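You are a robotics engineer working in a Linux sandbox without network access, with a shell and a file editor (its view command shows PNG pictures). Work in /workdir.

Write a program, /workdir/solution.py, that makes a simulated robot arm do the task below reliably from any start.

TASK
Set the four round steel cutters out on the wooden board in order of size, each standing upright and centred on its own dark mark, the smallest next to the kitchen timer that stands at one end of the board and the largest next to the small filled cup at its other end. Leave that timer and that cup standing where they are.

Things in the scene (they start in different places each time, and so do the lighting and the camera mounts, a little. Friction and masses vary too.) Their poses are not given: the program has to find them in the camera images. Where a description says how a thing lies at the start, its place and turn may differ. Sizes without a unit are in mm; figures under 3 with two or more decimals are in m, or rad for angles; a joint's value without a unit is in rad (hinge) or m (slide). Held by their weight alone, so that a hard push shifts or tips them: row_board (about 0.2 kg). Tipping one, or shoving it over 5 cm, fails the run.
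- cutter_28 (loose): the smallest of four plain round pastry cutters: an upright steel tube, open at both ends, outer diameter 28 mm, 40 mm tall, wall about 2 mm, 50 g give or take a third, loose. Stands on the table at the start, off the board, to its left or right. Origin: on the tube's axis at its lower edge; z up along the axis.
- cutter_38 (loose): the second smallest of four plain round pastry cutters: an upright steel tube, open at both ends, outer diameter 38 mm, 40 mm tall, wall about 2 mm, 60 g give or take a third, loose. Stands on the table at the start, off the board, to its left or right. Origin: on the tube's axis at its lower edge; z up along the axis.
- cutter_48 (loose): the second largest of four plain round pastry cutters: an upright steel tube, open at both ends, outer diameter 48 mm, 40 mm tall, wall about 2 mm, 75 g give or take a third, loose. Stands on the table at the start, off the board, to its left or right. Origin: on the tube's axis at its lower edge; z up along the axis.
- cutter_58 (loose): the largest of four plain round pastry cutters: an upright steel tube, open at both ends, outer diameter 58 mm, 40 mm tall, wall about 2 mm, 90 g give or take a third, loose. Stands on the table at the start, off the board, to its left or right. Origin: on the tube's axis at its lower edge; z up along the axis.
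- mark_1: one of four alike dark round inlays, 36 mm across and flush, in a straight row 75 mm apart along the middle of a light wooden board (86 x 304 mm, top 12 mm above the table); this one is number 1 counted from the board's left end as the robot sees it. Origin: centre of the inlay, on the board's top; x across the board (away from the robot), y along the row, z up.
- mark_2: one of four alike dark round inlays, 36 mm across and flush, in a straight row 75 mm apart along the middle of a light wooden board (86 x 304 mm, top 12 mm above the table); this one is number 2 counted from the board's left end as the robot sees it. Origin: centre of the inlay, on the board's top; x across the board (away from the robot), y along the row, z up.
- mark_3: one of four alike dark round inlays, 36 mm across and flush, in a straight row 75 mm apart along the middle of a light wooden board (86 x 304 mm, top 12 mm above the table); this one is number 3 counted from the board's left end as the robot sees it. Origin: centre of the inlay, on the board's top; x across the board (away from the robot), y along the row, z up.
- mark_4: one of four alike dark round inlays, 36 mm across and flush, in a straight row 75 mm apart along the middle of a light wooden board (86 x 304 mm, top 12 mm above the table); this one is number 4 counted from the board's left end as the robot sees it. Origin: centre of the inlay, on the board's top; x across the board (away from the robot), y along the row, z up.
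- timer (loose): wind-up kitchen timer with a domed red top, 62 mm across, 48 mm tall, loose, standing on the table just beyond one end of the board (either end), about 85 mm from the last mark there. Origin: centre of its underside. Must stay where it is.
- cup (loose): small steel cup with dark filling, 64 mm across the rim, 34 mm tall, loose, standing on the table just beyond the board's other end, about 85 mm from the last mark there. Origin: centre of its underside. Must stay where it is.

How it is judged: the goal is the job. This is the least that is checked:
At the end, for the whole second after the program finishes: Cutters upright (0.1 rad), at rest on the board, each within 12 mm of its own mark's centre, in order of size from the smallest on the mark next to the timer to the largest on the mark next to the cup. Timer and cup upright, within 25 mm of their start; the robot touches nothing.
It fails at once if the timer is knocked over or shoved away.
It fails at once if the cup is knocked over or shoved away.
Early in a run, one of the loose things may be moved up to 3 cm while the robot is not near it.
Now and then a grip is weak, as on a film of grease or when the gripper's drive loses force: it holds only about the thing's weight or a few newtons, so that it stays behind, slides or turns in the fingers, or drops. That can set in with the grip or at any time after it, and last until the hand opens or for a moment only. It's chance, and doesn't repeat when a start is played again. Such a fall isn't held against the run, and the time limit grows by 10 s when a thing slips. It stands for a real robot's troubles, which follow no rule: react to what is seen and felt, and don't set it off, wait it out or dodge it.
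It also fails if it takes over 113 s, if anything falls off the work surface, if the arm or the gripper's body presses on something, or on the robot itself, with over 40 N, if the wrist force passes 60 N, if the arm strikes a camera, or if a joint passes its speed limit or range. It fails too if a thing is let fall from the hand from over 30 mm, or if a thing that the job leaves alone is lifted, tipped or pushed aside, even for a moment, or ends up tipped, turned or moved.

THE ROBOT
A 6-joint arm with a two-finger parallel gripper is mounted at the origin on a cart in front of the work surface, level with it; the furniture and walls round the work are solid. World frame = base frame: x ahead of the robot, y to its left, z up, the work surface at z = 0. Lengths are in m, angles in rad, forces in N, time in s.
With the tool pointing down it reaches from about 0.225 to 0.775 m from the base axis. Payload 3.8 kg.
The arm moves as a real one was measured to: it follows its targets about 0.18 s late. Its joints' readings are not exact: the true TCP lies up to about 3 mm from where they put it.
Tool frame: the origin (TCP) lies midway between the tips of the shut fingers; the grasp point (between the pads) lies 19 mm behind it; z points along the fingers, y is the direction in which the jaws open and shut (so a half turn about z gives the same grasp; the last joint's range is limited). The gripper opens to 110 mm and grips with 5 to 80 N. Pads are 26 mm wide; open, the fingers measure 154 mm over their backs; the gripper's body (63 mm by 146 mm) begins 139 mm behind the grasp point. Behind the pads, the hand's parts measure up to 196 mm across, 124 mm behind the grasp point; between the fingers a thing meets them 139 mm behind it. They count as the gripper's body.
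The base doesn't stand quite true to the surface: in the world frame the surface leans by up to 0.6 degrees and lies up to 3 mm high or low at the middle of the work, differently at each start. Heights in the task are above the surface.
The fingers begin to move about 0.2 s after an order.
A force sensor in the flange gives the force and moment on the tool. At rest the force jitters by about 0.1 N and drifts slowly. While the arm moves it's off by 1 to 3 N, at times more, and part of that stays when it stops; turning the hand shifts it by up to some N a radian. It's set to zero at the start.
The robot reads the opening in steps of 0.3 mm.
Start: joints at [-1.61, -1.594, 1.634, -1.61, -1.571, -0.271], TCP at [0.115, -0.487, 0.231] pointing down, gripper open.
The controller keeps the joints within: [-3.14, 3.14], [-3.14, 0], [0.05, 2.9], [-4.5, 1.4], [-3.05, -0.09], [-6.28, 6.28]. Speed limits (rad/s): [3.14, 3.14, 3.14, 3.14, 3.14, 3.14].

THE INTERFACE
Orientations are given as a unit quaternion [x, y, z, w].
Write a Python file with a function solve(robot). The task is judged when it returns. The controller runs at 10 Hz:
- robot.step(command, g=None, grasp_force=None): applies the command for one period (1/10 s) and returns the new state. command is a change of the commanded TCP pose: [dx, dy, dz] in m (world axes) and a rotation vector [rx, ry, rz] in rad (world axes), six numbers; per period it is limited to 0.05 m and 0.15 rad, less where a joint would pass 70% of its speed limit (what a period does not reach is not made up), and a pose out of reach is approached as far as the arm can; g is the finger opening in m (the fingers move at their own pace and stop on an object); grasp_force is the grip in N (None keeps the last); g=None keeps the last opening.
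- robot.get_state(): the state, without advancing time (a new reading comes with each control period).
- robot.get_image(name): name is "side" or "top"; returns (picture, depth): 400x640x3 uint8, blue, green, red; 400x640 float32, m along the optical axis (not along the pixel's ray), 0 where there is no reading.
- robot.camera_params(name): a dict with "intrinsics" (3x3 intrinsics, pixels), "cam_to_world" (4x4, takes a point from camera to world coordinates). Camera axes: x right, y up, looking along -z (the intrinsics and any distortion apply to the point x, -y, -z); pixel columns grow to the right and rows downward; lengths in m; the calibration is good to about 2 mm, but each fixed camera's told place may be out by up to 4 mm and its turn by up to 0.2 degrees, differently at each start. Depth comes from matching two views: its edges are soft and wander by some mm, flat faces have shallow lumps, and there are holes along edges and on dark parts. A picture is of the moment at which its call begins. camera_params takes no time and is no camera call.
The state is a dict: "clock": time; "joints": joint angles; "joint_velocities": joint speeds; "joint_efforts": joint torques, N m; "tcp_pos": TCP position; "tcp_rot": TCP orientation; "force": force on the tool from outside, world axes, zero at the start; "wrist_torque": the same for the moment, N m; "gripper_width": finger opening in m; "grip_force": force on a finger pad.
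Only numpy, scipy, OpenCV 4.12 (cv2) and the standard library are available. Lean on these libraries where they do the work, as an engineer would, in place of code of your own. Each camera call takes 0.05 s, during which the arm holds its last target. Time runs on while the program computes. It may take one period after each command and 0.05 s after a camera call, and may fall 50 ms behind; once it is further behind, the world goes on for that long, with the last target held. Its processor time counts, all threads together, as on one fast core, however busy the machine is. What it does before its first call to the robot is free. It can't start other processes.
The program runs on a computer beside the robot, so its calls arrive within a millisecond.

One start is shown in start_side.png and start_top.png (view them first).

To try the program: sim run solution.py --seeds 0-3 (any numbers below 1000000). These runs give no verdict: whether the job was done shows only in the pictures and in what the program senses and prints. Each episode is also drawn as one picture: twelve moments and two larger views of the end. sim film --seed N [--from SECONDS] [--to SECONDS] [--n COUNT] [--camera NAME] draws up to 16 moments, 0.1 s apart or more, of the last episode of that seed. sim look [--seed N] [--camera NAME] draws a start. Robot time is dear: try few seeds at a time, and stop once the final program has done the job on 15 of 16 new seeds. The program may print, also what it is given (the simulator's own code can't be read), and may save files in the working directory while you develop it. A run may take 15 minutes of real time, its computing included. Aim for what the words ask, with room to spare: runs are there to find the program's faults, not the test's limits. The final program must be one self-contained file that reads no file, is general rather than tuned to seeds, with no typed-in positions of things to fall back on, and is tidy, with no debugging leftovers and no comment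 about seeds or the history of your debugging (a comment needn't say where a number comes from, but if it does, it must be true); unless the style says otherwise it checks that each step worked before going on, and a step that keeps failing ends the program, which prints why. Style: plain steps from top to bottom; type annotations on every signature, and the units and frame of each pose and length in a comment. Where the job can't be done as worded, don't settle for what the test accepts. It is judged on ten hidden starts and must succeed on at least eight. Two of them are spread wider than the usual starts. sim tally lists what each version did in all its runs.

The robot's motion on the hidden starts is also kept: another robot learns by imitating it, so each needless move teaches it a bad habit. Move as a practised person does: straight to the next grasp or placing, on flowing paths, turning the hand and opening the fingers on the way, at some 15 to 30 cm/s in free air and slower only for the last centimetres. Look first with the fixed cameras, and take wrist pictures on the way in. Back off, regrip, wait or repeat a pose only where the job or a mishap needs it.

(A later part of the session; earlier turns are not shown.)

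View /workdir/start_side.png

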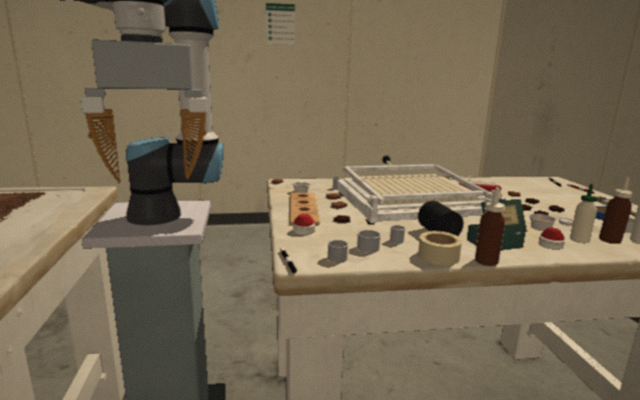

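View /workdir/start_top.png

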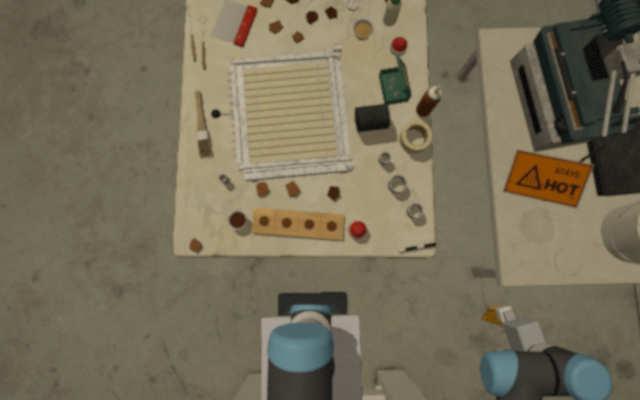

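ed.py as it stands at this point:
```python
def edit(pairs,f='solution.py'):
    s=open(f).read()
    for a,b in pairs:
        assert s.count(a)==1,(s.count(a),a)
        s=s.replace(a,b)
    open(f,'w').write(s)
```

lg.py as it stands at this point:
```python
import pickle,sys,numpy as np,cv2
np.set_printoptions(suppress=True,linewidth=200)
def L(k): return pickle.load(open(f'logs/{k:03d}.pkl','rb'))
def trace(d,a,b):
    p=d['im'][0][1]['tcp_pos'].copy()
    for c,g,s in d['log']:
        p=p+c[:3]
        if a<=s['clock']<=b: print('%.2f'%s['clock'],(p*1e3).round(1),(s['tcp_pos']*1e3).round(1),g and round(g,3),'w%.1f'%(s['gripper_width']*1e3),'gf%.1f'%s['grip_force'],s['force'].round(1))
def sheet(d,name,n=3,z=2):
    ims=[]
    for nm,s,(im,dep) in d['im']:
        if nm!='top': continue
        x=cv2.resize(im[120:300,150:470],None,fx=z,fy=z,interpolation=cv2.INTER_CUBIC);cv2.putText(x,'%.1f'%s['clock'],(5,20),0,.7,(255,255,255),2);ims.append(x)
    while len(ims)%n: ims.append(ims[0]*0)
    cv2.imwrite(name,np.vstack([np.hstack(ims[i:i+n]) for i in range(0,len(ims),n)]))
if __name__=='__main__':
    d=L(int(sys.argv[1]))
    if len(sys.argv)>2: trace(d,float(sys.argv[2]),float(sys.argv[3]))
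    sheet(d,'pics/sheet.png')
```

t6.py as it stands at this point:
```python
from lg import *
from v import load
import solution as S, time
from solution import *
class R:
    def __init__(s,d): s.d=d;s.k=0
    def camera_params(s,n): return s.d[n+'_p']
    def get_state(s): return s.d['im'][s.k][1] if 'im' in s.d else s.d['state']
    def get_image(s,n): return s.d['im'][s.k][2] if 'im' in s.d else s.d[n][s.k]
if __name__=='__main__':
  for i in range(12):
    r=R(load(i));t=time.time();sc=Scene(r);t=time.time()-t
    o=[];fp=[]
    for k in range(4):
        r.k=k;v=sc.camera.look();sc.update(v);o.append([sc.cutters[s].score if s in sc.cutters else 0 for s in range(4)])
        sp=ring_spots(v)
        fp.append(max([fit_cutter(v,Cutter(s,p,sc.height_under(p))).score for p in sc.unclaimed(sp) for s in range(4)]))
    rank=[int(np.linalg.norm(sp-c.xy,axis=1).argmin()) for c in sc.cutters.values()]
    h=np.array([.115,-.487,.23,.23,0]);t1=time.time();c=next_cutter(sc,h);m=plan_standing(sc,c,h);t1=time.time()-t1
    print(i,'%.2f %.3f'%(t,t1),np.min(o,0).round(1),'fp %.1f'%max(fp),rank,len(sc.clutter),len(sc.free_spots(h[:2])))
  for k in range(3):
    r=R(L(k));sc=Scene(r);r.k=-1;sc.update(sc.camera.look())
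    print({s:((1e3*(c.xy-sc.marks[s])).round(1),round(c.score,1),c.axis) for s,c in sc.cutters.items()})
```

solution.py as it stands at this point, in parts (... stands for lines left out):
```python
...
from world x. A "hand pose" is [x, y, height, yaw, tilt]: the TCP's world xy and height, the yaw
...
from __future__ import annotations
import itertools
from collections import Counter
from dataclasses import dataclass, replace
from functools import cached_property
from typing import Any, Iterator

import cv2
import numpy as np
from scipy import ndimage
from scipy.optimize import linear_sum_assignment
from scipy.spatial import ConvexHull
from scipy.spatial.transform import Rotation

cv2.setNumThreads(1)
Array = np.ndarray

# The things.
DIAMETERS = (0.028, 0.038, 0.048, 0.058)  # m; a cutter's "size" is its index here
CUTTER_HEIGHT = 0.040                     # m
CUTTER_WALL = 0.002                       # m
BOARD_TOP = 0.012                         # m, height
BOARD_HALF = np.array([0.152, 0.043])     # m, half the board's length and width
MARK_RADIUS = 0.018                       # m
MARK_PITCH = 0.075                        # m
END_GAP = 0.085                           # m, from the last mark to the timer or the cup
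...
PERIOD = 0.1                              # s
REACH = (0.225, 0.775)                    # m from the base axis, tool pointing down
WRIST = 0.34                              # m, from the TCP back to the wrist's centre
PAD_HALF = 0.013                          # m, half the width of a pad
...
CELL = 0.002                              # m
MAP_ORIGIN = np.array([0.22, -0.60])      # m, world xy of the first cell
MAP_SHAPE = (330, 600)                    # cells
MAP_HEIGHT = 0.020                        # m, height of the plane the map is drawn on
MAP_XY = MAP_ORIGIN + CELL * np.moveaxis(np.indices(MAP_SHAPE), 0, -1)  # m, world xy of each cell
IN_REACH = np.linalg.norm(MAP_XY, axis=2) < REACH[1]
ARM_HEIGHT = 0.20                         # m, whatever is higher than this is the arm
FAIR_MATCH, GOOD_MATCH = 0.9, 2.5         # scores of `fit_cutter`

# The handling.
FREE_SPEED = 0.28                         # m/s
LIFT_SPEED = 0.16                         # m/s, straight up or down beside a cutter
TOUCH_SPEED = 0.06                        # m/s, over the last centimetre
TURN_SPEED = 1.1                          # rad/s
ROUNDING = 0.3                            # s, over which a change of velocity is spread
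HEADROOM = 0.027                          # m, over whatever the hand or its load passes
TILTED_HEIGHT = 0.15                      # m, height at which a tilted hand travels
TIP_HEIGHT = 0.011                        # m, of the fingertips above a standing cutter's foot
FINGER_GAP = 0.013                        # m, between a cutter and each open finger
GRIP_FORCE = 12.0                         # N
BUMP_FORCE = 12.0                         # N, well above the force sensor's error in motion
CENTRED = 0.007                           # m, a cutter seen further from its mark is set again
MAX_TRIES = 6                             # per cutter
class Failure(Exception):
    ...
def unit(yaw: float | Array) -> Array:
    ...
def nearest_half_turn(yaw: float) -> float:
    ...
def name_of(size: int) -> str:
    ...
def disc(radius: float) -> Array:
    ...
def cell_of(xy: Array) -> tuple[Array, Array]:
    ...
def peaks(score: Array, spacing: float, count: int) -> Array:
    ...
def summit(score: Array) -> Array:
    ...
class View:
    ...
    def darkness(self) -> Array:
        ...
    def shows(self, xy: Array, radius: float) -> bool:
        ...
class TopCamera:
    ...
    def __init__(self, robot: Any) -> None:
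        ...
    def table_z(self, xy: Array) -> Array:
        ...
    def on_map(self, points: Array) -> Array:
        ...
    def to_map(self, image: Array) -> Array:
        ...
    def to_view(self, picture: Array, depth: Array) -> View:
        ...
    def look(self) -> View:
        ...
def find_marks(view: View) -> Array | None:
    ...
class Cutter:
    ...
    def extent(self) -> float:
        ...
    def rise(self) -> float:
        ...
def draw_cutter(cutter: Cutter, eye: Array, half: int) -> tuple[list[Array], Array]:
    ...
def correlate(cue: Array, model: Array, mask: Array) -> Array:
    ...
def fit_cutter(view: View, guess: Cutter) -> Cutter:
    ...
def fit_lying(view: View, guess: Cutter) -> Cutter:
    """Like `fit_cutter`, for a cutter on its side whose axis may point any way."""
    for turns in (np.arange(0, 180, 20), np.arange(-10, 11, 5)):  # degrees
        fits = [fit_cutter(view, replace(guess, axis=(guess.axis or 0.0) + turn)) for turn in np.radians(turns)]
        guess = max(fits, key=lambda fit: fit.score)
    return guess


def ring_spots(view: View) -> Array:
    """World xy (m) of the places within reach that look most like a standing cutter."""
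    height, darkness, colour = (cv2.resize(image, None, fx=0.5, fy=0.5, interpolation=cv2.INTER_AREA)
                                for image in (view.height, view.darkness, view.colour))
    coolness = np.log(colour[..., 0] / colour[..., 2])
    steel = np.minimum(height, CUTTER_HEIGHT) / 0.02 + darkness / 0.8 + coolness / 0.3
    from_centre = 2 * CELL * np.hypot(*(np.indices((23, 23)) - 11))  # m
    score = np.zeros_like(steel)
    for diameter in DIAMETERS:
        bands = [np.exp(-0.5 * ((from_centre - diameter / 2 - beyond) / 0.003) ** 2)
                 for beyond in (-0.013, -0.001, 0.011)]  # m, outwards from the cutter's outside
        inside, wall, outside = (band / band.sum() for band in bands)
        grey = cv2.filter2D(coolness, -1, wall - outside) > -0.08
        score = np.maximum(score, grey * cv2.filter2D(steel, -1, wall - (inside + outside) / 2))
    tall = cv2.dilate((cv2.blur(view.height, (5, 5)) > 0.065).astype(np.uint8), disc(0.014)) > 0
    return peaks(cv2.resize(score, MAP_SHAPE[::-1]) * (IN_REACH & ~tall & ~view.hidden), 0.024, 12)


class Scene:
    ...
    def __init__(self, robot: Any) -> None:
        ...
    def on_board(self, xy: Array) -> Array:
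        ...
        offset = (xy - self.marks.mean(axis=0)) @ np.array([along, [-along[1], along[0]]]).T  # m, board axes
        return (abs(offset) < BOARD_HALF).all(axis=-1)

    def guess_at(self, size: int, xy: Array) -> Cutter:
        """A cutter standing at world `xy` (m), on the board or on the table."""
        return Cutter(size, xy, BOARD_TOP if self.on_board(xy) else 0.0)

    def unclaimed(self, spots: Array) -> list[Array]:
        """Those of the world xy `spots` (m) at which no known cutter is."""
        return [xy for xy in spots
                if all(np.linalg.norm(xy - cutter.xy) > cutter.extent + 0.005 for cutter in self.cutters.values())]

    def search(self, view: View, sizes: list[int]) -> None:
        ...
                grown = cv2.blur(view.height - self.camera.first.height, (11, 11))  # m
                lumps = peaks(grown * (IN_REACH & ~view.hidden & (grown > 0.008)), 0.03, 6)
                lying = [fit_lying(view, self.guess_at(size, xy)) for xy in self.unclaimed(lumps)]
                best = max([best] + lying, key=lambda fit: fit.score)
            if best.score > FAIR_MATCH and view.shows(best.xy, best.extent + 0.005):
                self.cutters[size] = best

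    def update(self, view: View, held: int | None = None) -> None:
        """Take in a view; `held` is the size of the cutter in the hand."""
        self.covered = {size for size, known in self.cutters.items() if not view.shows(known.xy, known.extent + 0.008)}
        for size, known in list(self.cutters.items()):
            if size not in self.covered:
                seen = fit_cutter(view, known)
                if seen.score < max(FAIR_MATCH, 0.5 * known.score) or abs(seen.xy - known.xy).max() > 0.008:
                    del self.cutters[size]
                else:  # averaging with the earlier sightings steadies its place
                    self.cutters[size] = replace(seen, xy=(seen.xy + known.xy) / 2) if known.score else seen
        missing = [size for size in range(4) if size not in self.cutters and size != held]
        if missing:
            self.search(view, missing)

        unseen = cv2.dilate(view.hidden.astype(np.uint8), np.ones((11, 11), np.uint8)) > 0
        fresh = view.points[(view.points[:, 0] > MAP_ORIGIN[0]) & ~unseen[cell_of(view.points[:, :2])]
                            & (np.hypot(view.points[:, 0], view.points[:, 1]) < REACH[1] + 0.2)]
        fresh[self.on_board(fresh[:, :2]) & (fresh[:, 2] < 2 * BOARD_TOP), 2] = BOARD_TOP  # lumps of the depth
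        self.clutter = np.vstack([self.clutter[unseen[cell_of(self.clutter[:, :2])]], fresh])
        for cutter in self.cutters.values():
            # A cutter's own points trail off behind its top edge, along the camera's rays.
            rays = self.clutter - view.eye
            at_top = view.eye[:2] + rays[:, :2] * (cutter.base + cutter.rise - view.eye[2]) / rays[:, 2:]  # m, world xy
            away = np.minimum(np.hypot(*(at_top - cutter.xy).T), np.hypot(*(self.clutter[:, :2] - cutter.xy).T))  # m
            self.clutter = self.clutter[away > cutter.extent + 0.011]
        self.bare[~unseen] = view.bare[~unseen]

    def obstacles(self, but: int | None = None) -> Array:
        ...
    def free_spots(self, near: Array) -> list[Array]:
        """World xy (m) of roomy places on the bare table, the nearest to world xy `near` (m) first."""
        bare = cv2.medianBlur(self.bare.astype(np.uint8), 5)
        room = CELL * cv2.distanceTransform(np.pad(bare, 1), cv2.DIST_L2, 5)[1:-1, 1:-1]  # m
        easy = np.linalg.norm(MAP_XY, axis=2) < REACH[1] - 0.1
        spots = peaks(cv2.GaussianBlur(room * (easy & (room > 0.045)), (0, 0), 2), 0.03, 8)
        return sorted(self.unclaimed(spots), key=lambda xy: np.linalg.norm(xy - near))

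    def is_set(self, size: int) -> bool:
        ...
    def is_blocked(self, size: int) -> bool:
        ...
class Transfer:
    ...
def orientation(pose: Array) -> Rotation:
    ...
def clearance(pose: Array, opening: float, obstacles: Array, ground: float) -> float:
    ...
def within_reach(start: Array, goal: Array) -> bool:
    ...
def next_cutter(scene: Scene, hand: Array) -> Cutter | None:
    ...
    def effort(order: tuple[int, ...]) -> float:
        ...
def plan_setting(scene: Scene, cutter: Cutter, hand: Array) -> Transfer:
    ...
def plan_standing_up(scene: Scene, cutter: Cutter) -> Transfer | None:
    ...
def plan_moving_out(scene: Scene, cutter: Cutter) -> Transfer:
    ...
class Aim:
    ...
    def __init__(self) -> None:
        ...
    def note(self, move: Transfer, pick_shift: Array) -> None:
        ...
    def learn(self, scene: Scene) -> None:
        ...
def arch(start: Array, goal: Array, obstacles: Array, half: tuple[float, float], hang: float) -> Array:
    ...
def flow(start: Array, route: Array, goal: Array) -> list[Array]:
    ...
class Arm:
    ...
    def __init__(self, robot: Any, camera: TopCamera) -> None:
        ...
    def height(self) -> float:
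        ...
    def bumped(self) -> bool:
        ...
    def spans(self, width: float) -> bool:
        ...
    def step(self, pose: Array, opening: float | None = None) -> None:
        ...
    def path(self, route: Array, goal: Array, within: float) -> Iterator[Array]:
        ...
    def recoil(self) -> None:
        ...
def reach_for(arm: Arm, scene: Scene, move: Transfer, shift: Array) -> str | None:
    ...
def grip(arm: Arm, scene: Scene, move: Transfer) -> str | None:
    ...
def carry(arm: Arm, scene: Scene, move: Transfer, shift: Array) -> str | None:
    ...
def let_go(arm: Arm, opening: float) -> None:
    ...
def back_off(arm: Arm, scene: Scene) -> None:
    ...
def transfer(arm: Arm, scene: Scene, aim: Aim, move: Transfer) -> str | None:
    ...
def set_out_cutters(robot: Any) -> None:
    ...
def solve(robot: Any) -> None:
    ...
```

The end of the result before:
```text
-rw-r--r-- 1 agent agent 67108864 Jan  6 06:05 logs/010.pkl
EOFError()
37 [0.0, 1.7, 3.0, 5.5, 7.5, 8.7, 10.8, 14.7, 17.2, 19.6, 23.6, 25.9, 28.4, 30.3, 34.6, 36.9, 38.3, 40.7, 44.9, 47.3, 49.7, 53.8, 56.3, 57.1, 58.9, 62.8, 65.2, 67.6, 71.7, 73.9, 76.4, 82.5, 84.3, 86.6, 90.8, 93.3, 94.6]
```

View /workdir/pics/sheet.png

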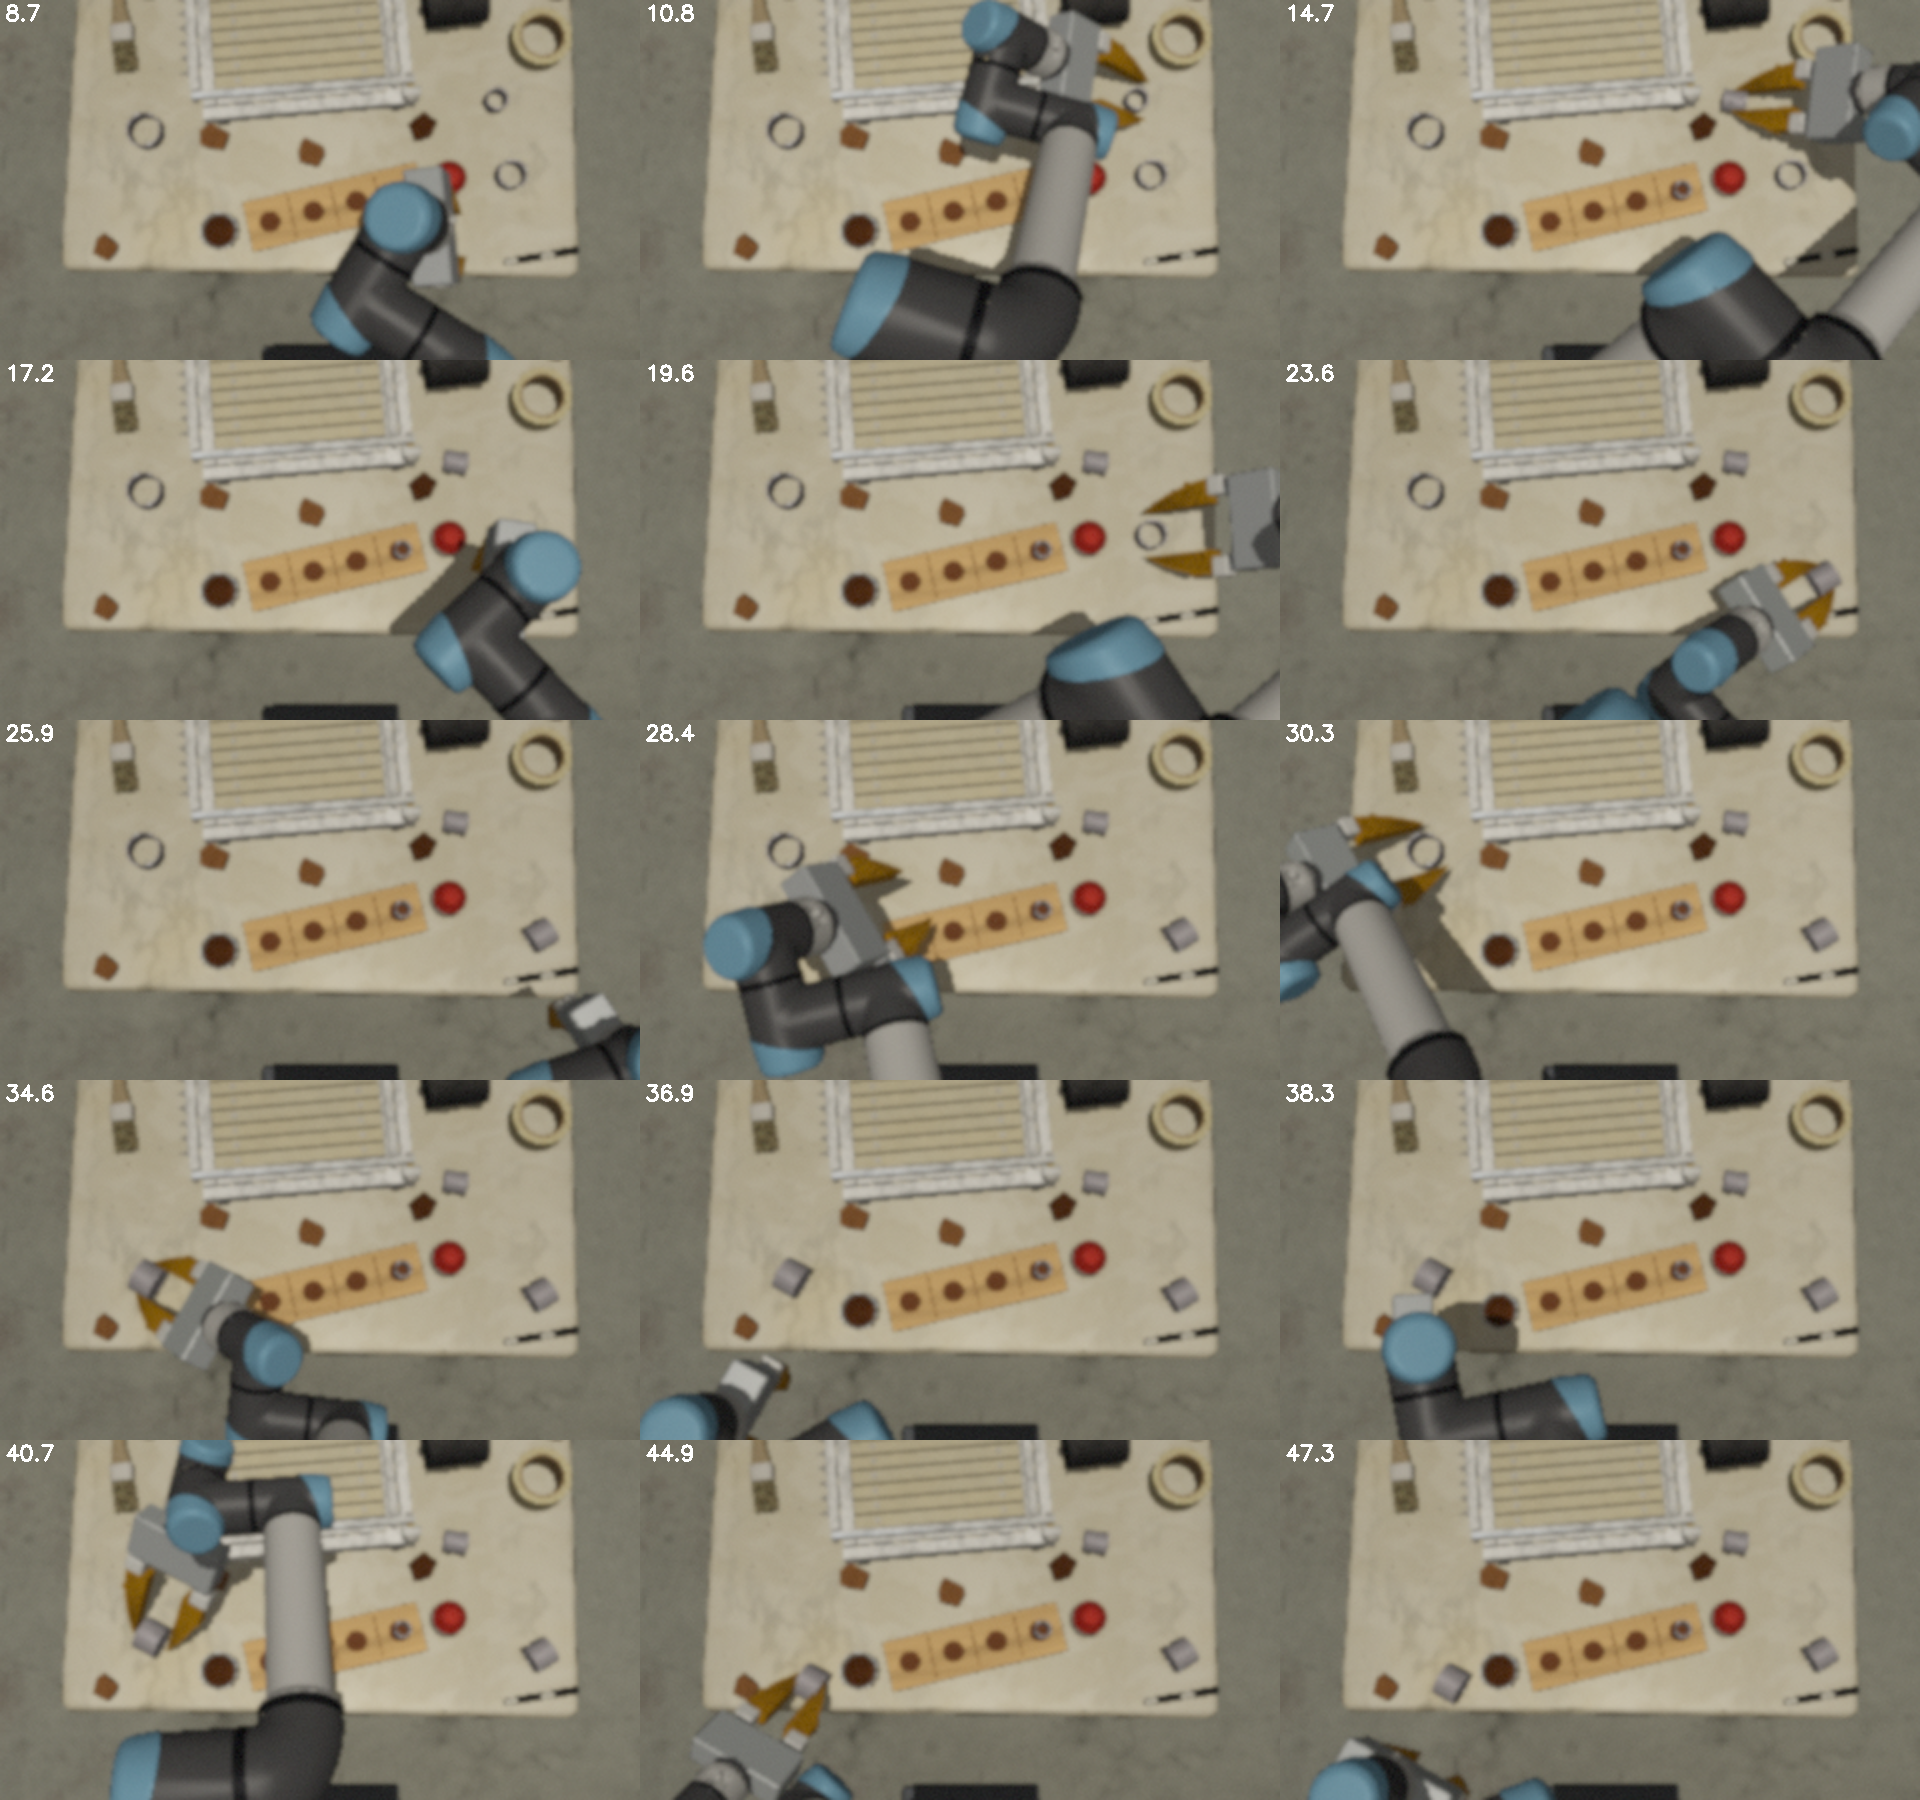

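```bash
cd /workdir; python3 - <<'E'
from ed import edit
s=open('solution.py').read()
a=s.index("    def unclaimed(");b=s.index("    def update(")
edit([(s[a:b],'''    def is_taken(self, xy: Array) -> bool:
        """Whether a known cutter is at world `xy` (m)."""
        return any(np.linalg.norm(xy - cutter.xy) < cutter.extent + 0.005 for cutter in self.cutters.values())

    def search(self, view: View, sizes: list[int]) -> None:
        """Look all over the view for the cutters of these sizes, standing or lying."""
        fits = [fit_cutter(view, self.guess_at(size, xy))
                for xy in ring_spots(view) if not self.is_taken(xy) for size in sizes]
        # A fallen cutter is a lump that was not there at first.
        grown = cv2.blur(view.height - self.camera.first.height, (11, 11))  # m
        for xy in peaks(grown * (grown > 0.008) * open_ground(view, 0.08), 0.03, 8):
            if not self.is_taken(xy):
                fits += [fit_lying(view, self.guess_at(size, xy)) for size in sizes]
        for fit in sorted(fits, key=lambda fit: -fit.score):
            if (fit.score > FAIR_MATCH and fit.size not in self.cutters and not self.is_taken(fit.xy)
                    and view.shows(fit.xy, fit.extent + 0.005)):
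                self.cutters[fit.size] = fit

'''),
("from scipy.optimize import linear_sum_assignment\n",""),
("FAIR_MATCH, GOOD_MATCH = 0.9, 2.5         # scores of `fit_cutter`","FAIR_MATCH = 0.9                          # least score of `fit_cutter` that counts as a cutter"),
("sorted(self.unclaimed(spots), key=","sorted((xy for xy in spots if not self.is_taken(xy)), key="),
("""    tall = cv2.dilate((cv2.blur(view.height, (5, 5)) > 0.065).astype(np.uint8), disc(0.014)) > 0
    return peaks(cv2.resize(score, MAP_SHAPE[::-1]) * (IN_REACH & ~tall & ~view.hidden), 0.024, 12)
""","""    return peaks(cv2.resize(score, MAP_SHAPE[::-1]) * open_ground(view, 0.065), 0.024, 12)
"""),
("def ring_spots(",'''def open_ground(view: View, limit: float) -> Array:
    """Map of the places within reach that are not near the arm or anything higher than `limit` (m)."""
    blocked = view.hidden | (cv2.blur(view.height, (5, 5)) > limit)
    return IN_REACH & (cv2.dilate(blocked.astype(np.uint8), disc(0.014)) == 0)


def ring_spots('''),
("""    for turns in (np.arange(0, 180, 20), np.arange(-10, 11, 5)):  # degrees
""","""    for turns in (np.arange(0, 180, 22.5), np.arange(-10, 11, 5)):  # degrees
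"""),
])
E
cat > t12.py <<'E'
from lg import *
from solution import *
from t6 import R
import time
d=L(10);r=R(d);sc=Scene(r)
for k in (8,11,15,19,22,31,35):
    r.k=k;v=sc.camera.look();sc.cutters={};t=time.time();sc.update(v);print('%.1f'%d['im'][k][1]['clock'],'%.2f'%(time.time()-t))
    grown = cv2.blur(v.height - sc.camera.first.height, (11, 11));print('  lumps',[(p.round(2).tolist(),round(float(grown[cell_of(p)]),3)) for p in peaks(grown * (grown > 0.008) * open_ground(v, 0.08), 0.03, 8)])
    for z,c in sorted(sc.cutters.items()):
        print('  ',z,c.xy.round(3),c.axis and round(np.degrees(c.axis)),round(c.score,1),'| lying',[round(fit_lying(v,Cutter(s,c.xy,c.base)).score,1) for s in range(4)],'turned',round(fit_cutter(v,replace(c,axis=(c.axis or 0)+1.57)).score,1),'standing',[round(fit_cutter(v,Cutter(s,c.xy,c.base)).score,1) for s in range(4)],'top %.3f'%cv2.blur(v.height,(5,5))[np.linalg.norm(MAP_XY-c.xy,axis=2)<.015].max())
E
python3 t12.py
```

```text
17.2 0.72
  lumps [([0.63, -0.23], 0.034), ([0.48, -0.13], 0.013)]
   0 [ 0.476 -0.13 ] None 3.5 | lying [2.2, 2.3, 1.8, 1.4] turned 2.0 standing [3.4, 0.2, 0.0, 0.0] top 0.029
   1 [ 0.627 -0.226] 85 6.4 | lying [4.1, 6.4, 4.9, 3.3] turned 3.1 standing [1.2, 0.9, 0.0, 0.0] top 0.034
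   3 [0.584 0.303] None 4.7 | lying [1.3, 0.8, 0.7, 0.5] turned 0.0 standing [0.3, 0.3, 0.9, 4.7] top 0.006
25.9 1.03
  lumps [([0.44, -0.37], 0.046), ([0.63, -0.23], 0.036), ([0.48, -0.13], 0.015), ([0.52, -0.23], 0.009), ([0.63, 0.21], 0.008)]
   0 [ 0.476 -0.13 ] None 3.6 | lying [2.3, 2.3, 1.8, 1.4] turned 1.9 standing [3.5, 0.2, 0.0, 0.0] top 0.031
   1 [ 0.627 -0.226] 85 5.9 | lying [3.3, 5.9, 5.0, 3.4] turned 3.5 standing [1.4, 1.0, 0.0, 0.0] top 0.037
   2 [ 0.432 -0.36 ] 122 4.9 | lying [1.9, 3.5, 4.9, 4.3] turned 4.0 standing [1.0, 0.8, 0.0, 0.0] top 0.048
   3 [0.584 0.302] None 4.4 | lying [1.3, 0.8, 0.7, 0.5] turned 0.2 standing [0.2, 0.3, 0.9, 4.4] top 0.004
36.9 1.41
  lumps [([0.47, 0.29], 0.057), ([0.44, -0.37], 0.046), ([0.63, -0.23], 0.034), ([0.48, -0.13], 0.013), ([0.73, 0.25], 0.01)]
   0 [ 0.476 -0.13 ] None 3.4 | lying [2.2, 2.2, 1.8, 1.4] turned 2.0 standing [3.4, 0.1, 0.0, 0.0] top 0.029
   1 [ 0.626 -0.226] 85 6.2 | lying [4.2, 6.2, 4.8, 3.2] turned 2.9 standing [1.2, 0.9, 0.0, 0.0] top 0.035
   2 [ 0.434 -0.36 ] 122 5.4 | lying [1.7, 3.4, 5.4, 4.6] turned 4.4 standing [1.1, 0.9, 0.0, 0.0] top 0.048
   3 [0.468 0.289] 63 5.9 | lying [1.7, 2.7, 3.9, 5.9] turned 2.5 standing [0.9, 0.6, 0.0, 0.0] top 0.057
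47.3 1.50
  lumps [([0.4, 0.26], 0.059), ([0.44, -0.37], 0.046), ([0.63, -0.23], 0.036), ([0.48, -0.13], 0.016), ([0.63, 0.21], 0.009)]
   0 [ 0.476 -0.13 ] None 3.3 | lying [2.2, 2.2, 1.7, 1.3] turned 2.0 standing [3.2, 0.1, 0.0, 0.0] top 0.033
   1 [ 0.628 -0.226] 80 5.6 | lying [3.4, 5.6, 4.8, 3.4] turned 3.1 standing [1.2, 0.9, 0.0, 0.0] top 0.036
   2 [ 0.433 -0.36 ] 122 5.1 | lying [1.9, 3.8, 5.1, 4.4] turned 4.3 standing [1.1, 0.8, 0.0, 0.0] top 0.048
   3 [0.393 0.254] 58 6.1 | lying [1.5, 2.3, 4.1, 6.1] turned 2.8 standing [0.7, 0.6, 0.4, 0.0] top 0.057
56.3 1.62
  lumps [([0.54, 0.31], 0.054), ([0.44, -0.37], 0.046), ([0.63, -0.24], 0.036), ([0.38, 0.16], 0.013), ([0.48, -0.13], 0.013), ([0.62, 0.21], 0.012), ([0.52, -0.22], 0.011)]
   0 [ 0.475 -0.13 ] None 3.6 | lying [2.1, 2.2, 1.8, 1.4] turned 1.9 standing [3.6, 0.2, 0.0, 0.0] top 0.031
   1 [ 0.627 -0.226] 85 6.2 | lying [3.7, 6.2, 4.8, 3.2] turned 3.0 standing [1.3, 0.9, 0.0, 0.0] top 0.036
   2 [ 0.433 -0.36 ] 122 5.3 | lying [1.9, 3.8, 5.3, 4.6] turned 4.4 standing [1.1, 0.8, 0.0, 0.0] top 0.047
   3 [0.533 0.306] 50 5.5 | lying [2.0, 2.8, 3.7, 5.5] turned 2.7 standing [1.0, 0.5, 0.0, 0.0] top 0.057
82.5 1.59
  lumps [([0.44, -0.37], 0.046), ([0.63, -0.23], 0.036), ([0.48, -0.14], 0.016), ([0.38, 0.16], 0.014), ([0.62, 0.21], 0.012)]
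   0 [ 0.476 -0.13 ] None 3.4 | lying [2.1, 2.2, 1.8, 1.5] turned 2.0 standing [3.4, 0.1, 0.0, 0.0] top 0.032
   1 [ 0.627 -0.226] 85 5.7 | lying [3.4, 5.7, 4.8, 3.3] turned 3.1 standing [1.2, 0.9, 0.0, 0.0] top 0.037
   2 [ 0.433 -0.36 ] 122 5.0 | lying [2.0, 3.7, 5.0, 4.3] turned 4.3 standing [1.1, 0.8, 0.0, 0.0] top 0.047
93.3 1.63
  lumps [([0.63, -0.23], 0.035), ([0.48, -0.13], 0.014), ([0.4, -0.24], 0.013), ([0.4, -0.28], 0.013), ([0.38, 0.16], 0.011)]
   0 [ 0.476 -0.13 ] None 3.8 | lying [2.2, 2.2, 1.8, 1.4] turned 2.0 standing [3.8, 0.1, 0.0, 0.0] top 0.030
   1 [ 0.627 -0.226] 85 6.3 | lying [3.4, 6.3, 5.2, 3.7] turned 3.3 standing [1.2, 1.1, 0.0, 0.0] top 0.034
   2 [ 0.406 -0.255] None 4.5 | lying [0.9, 0.5, 0.4, 0.7] turned 0.3 standing [0.0, 0.5, 4.5, 0.4] top 0.015
```

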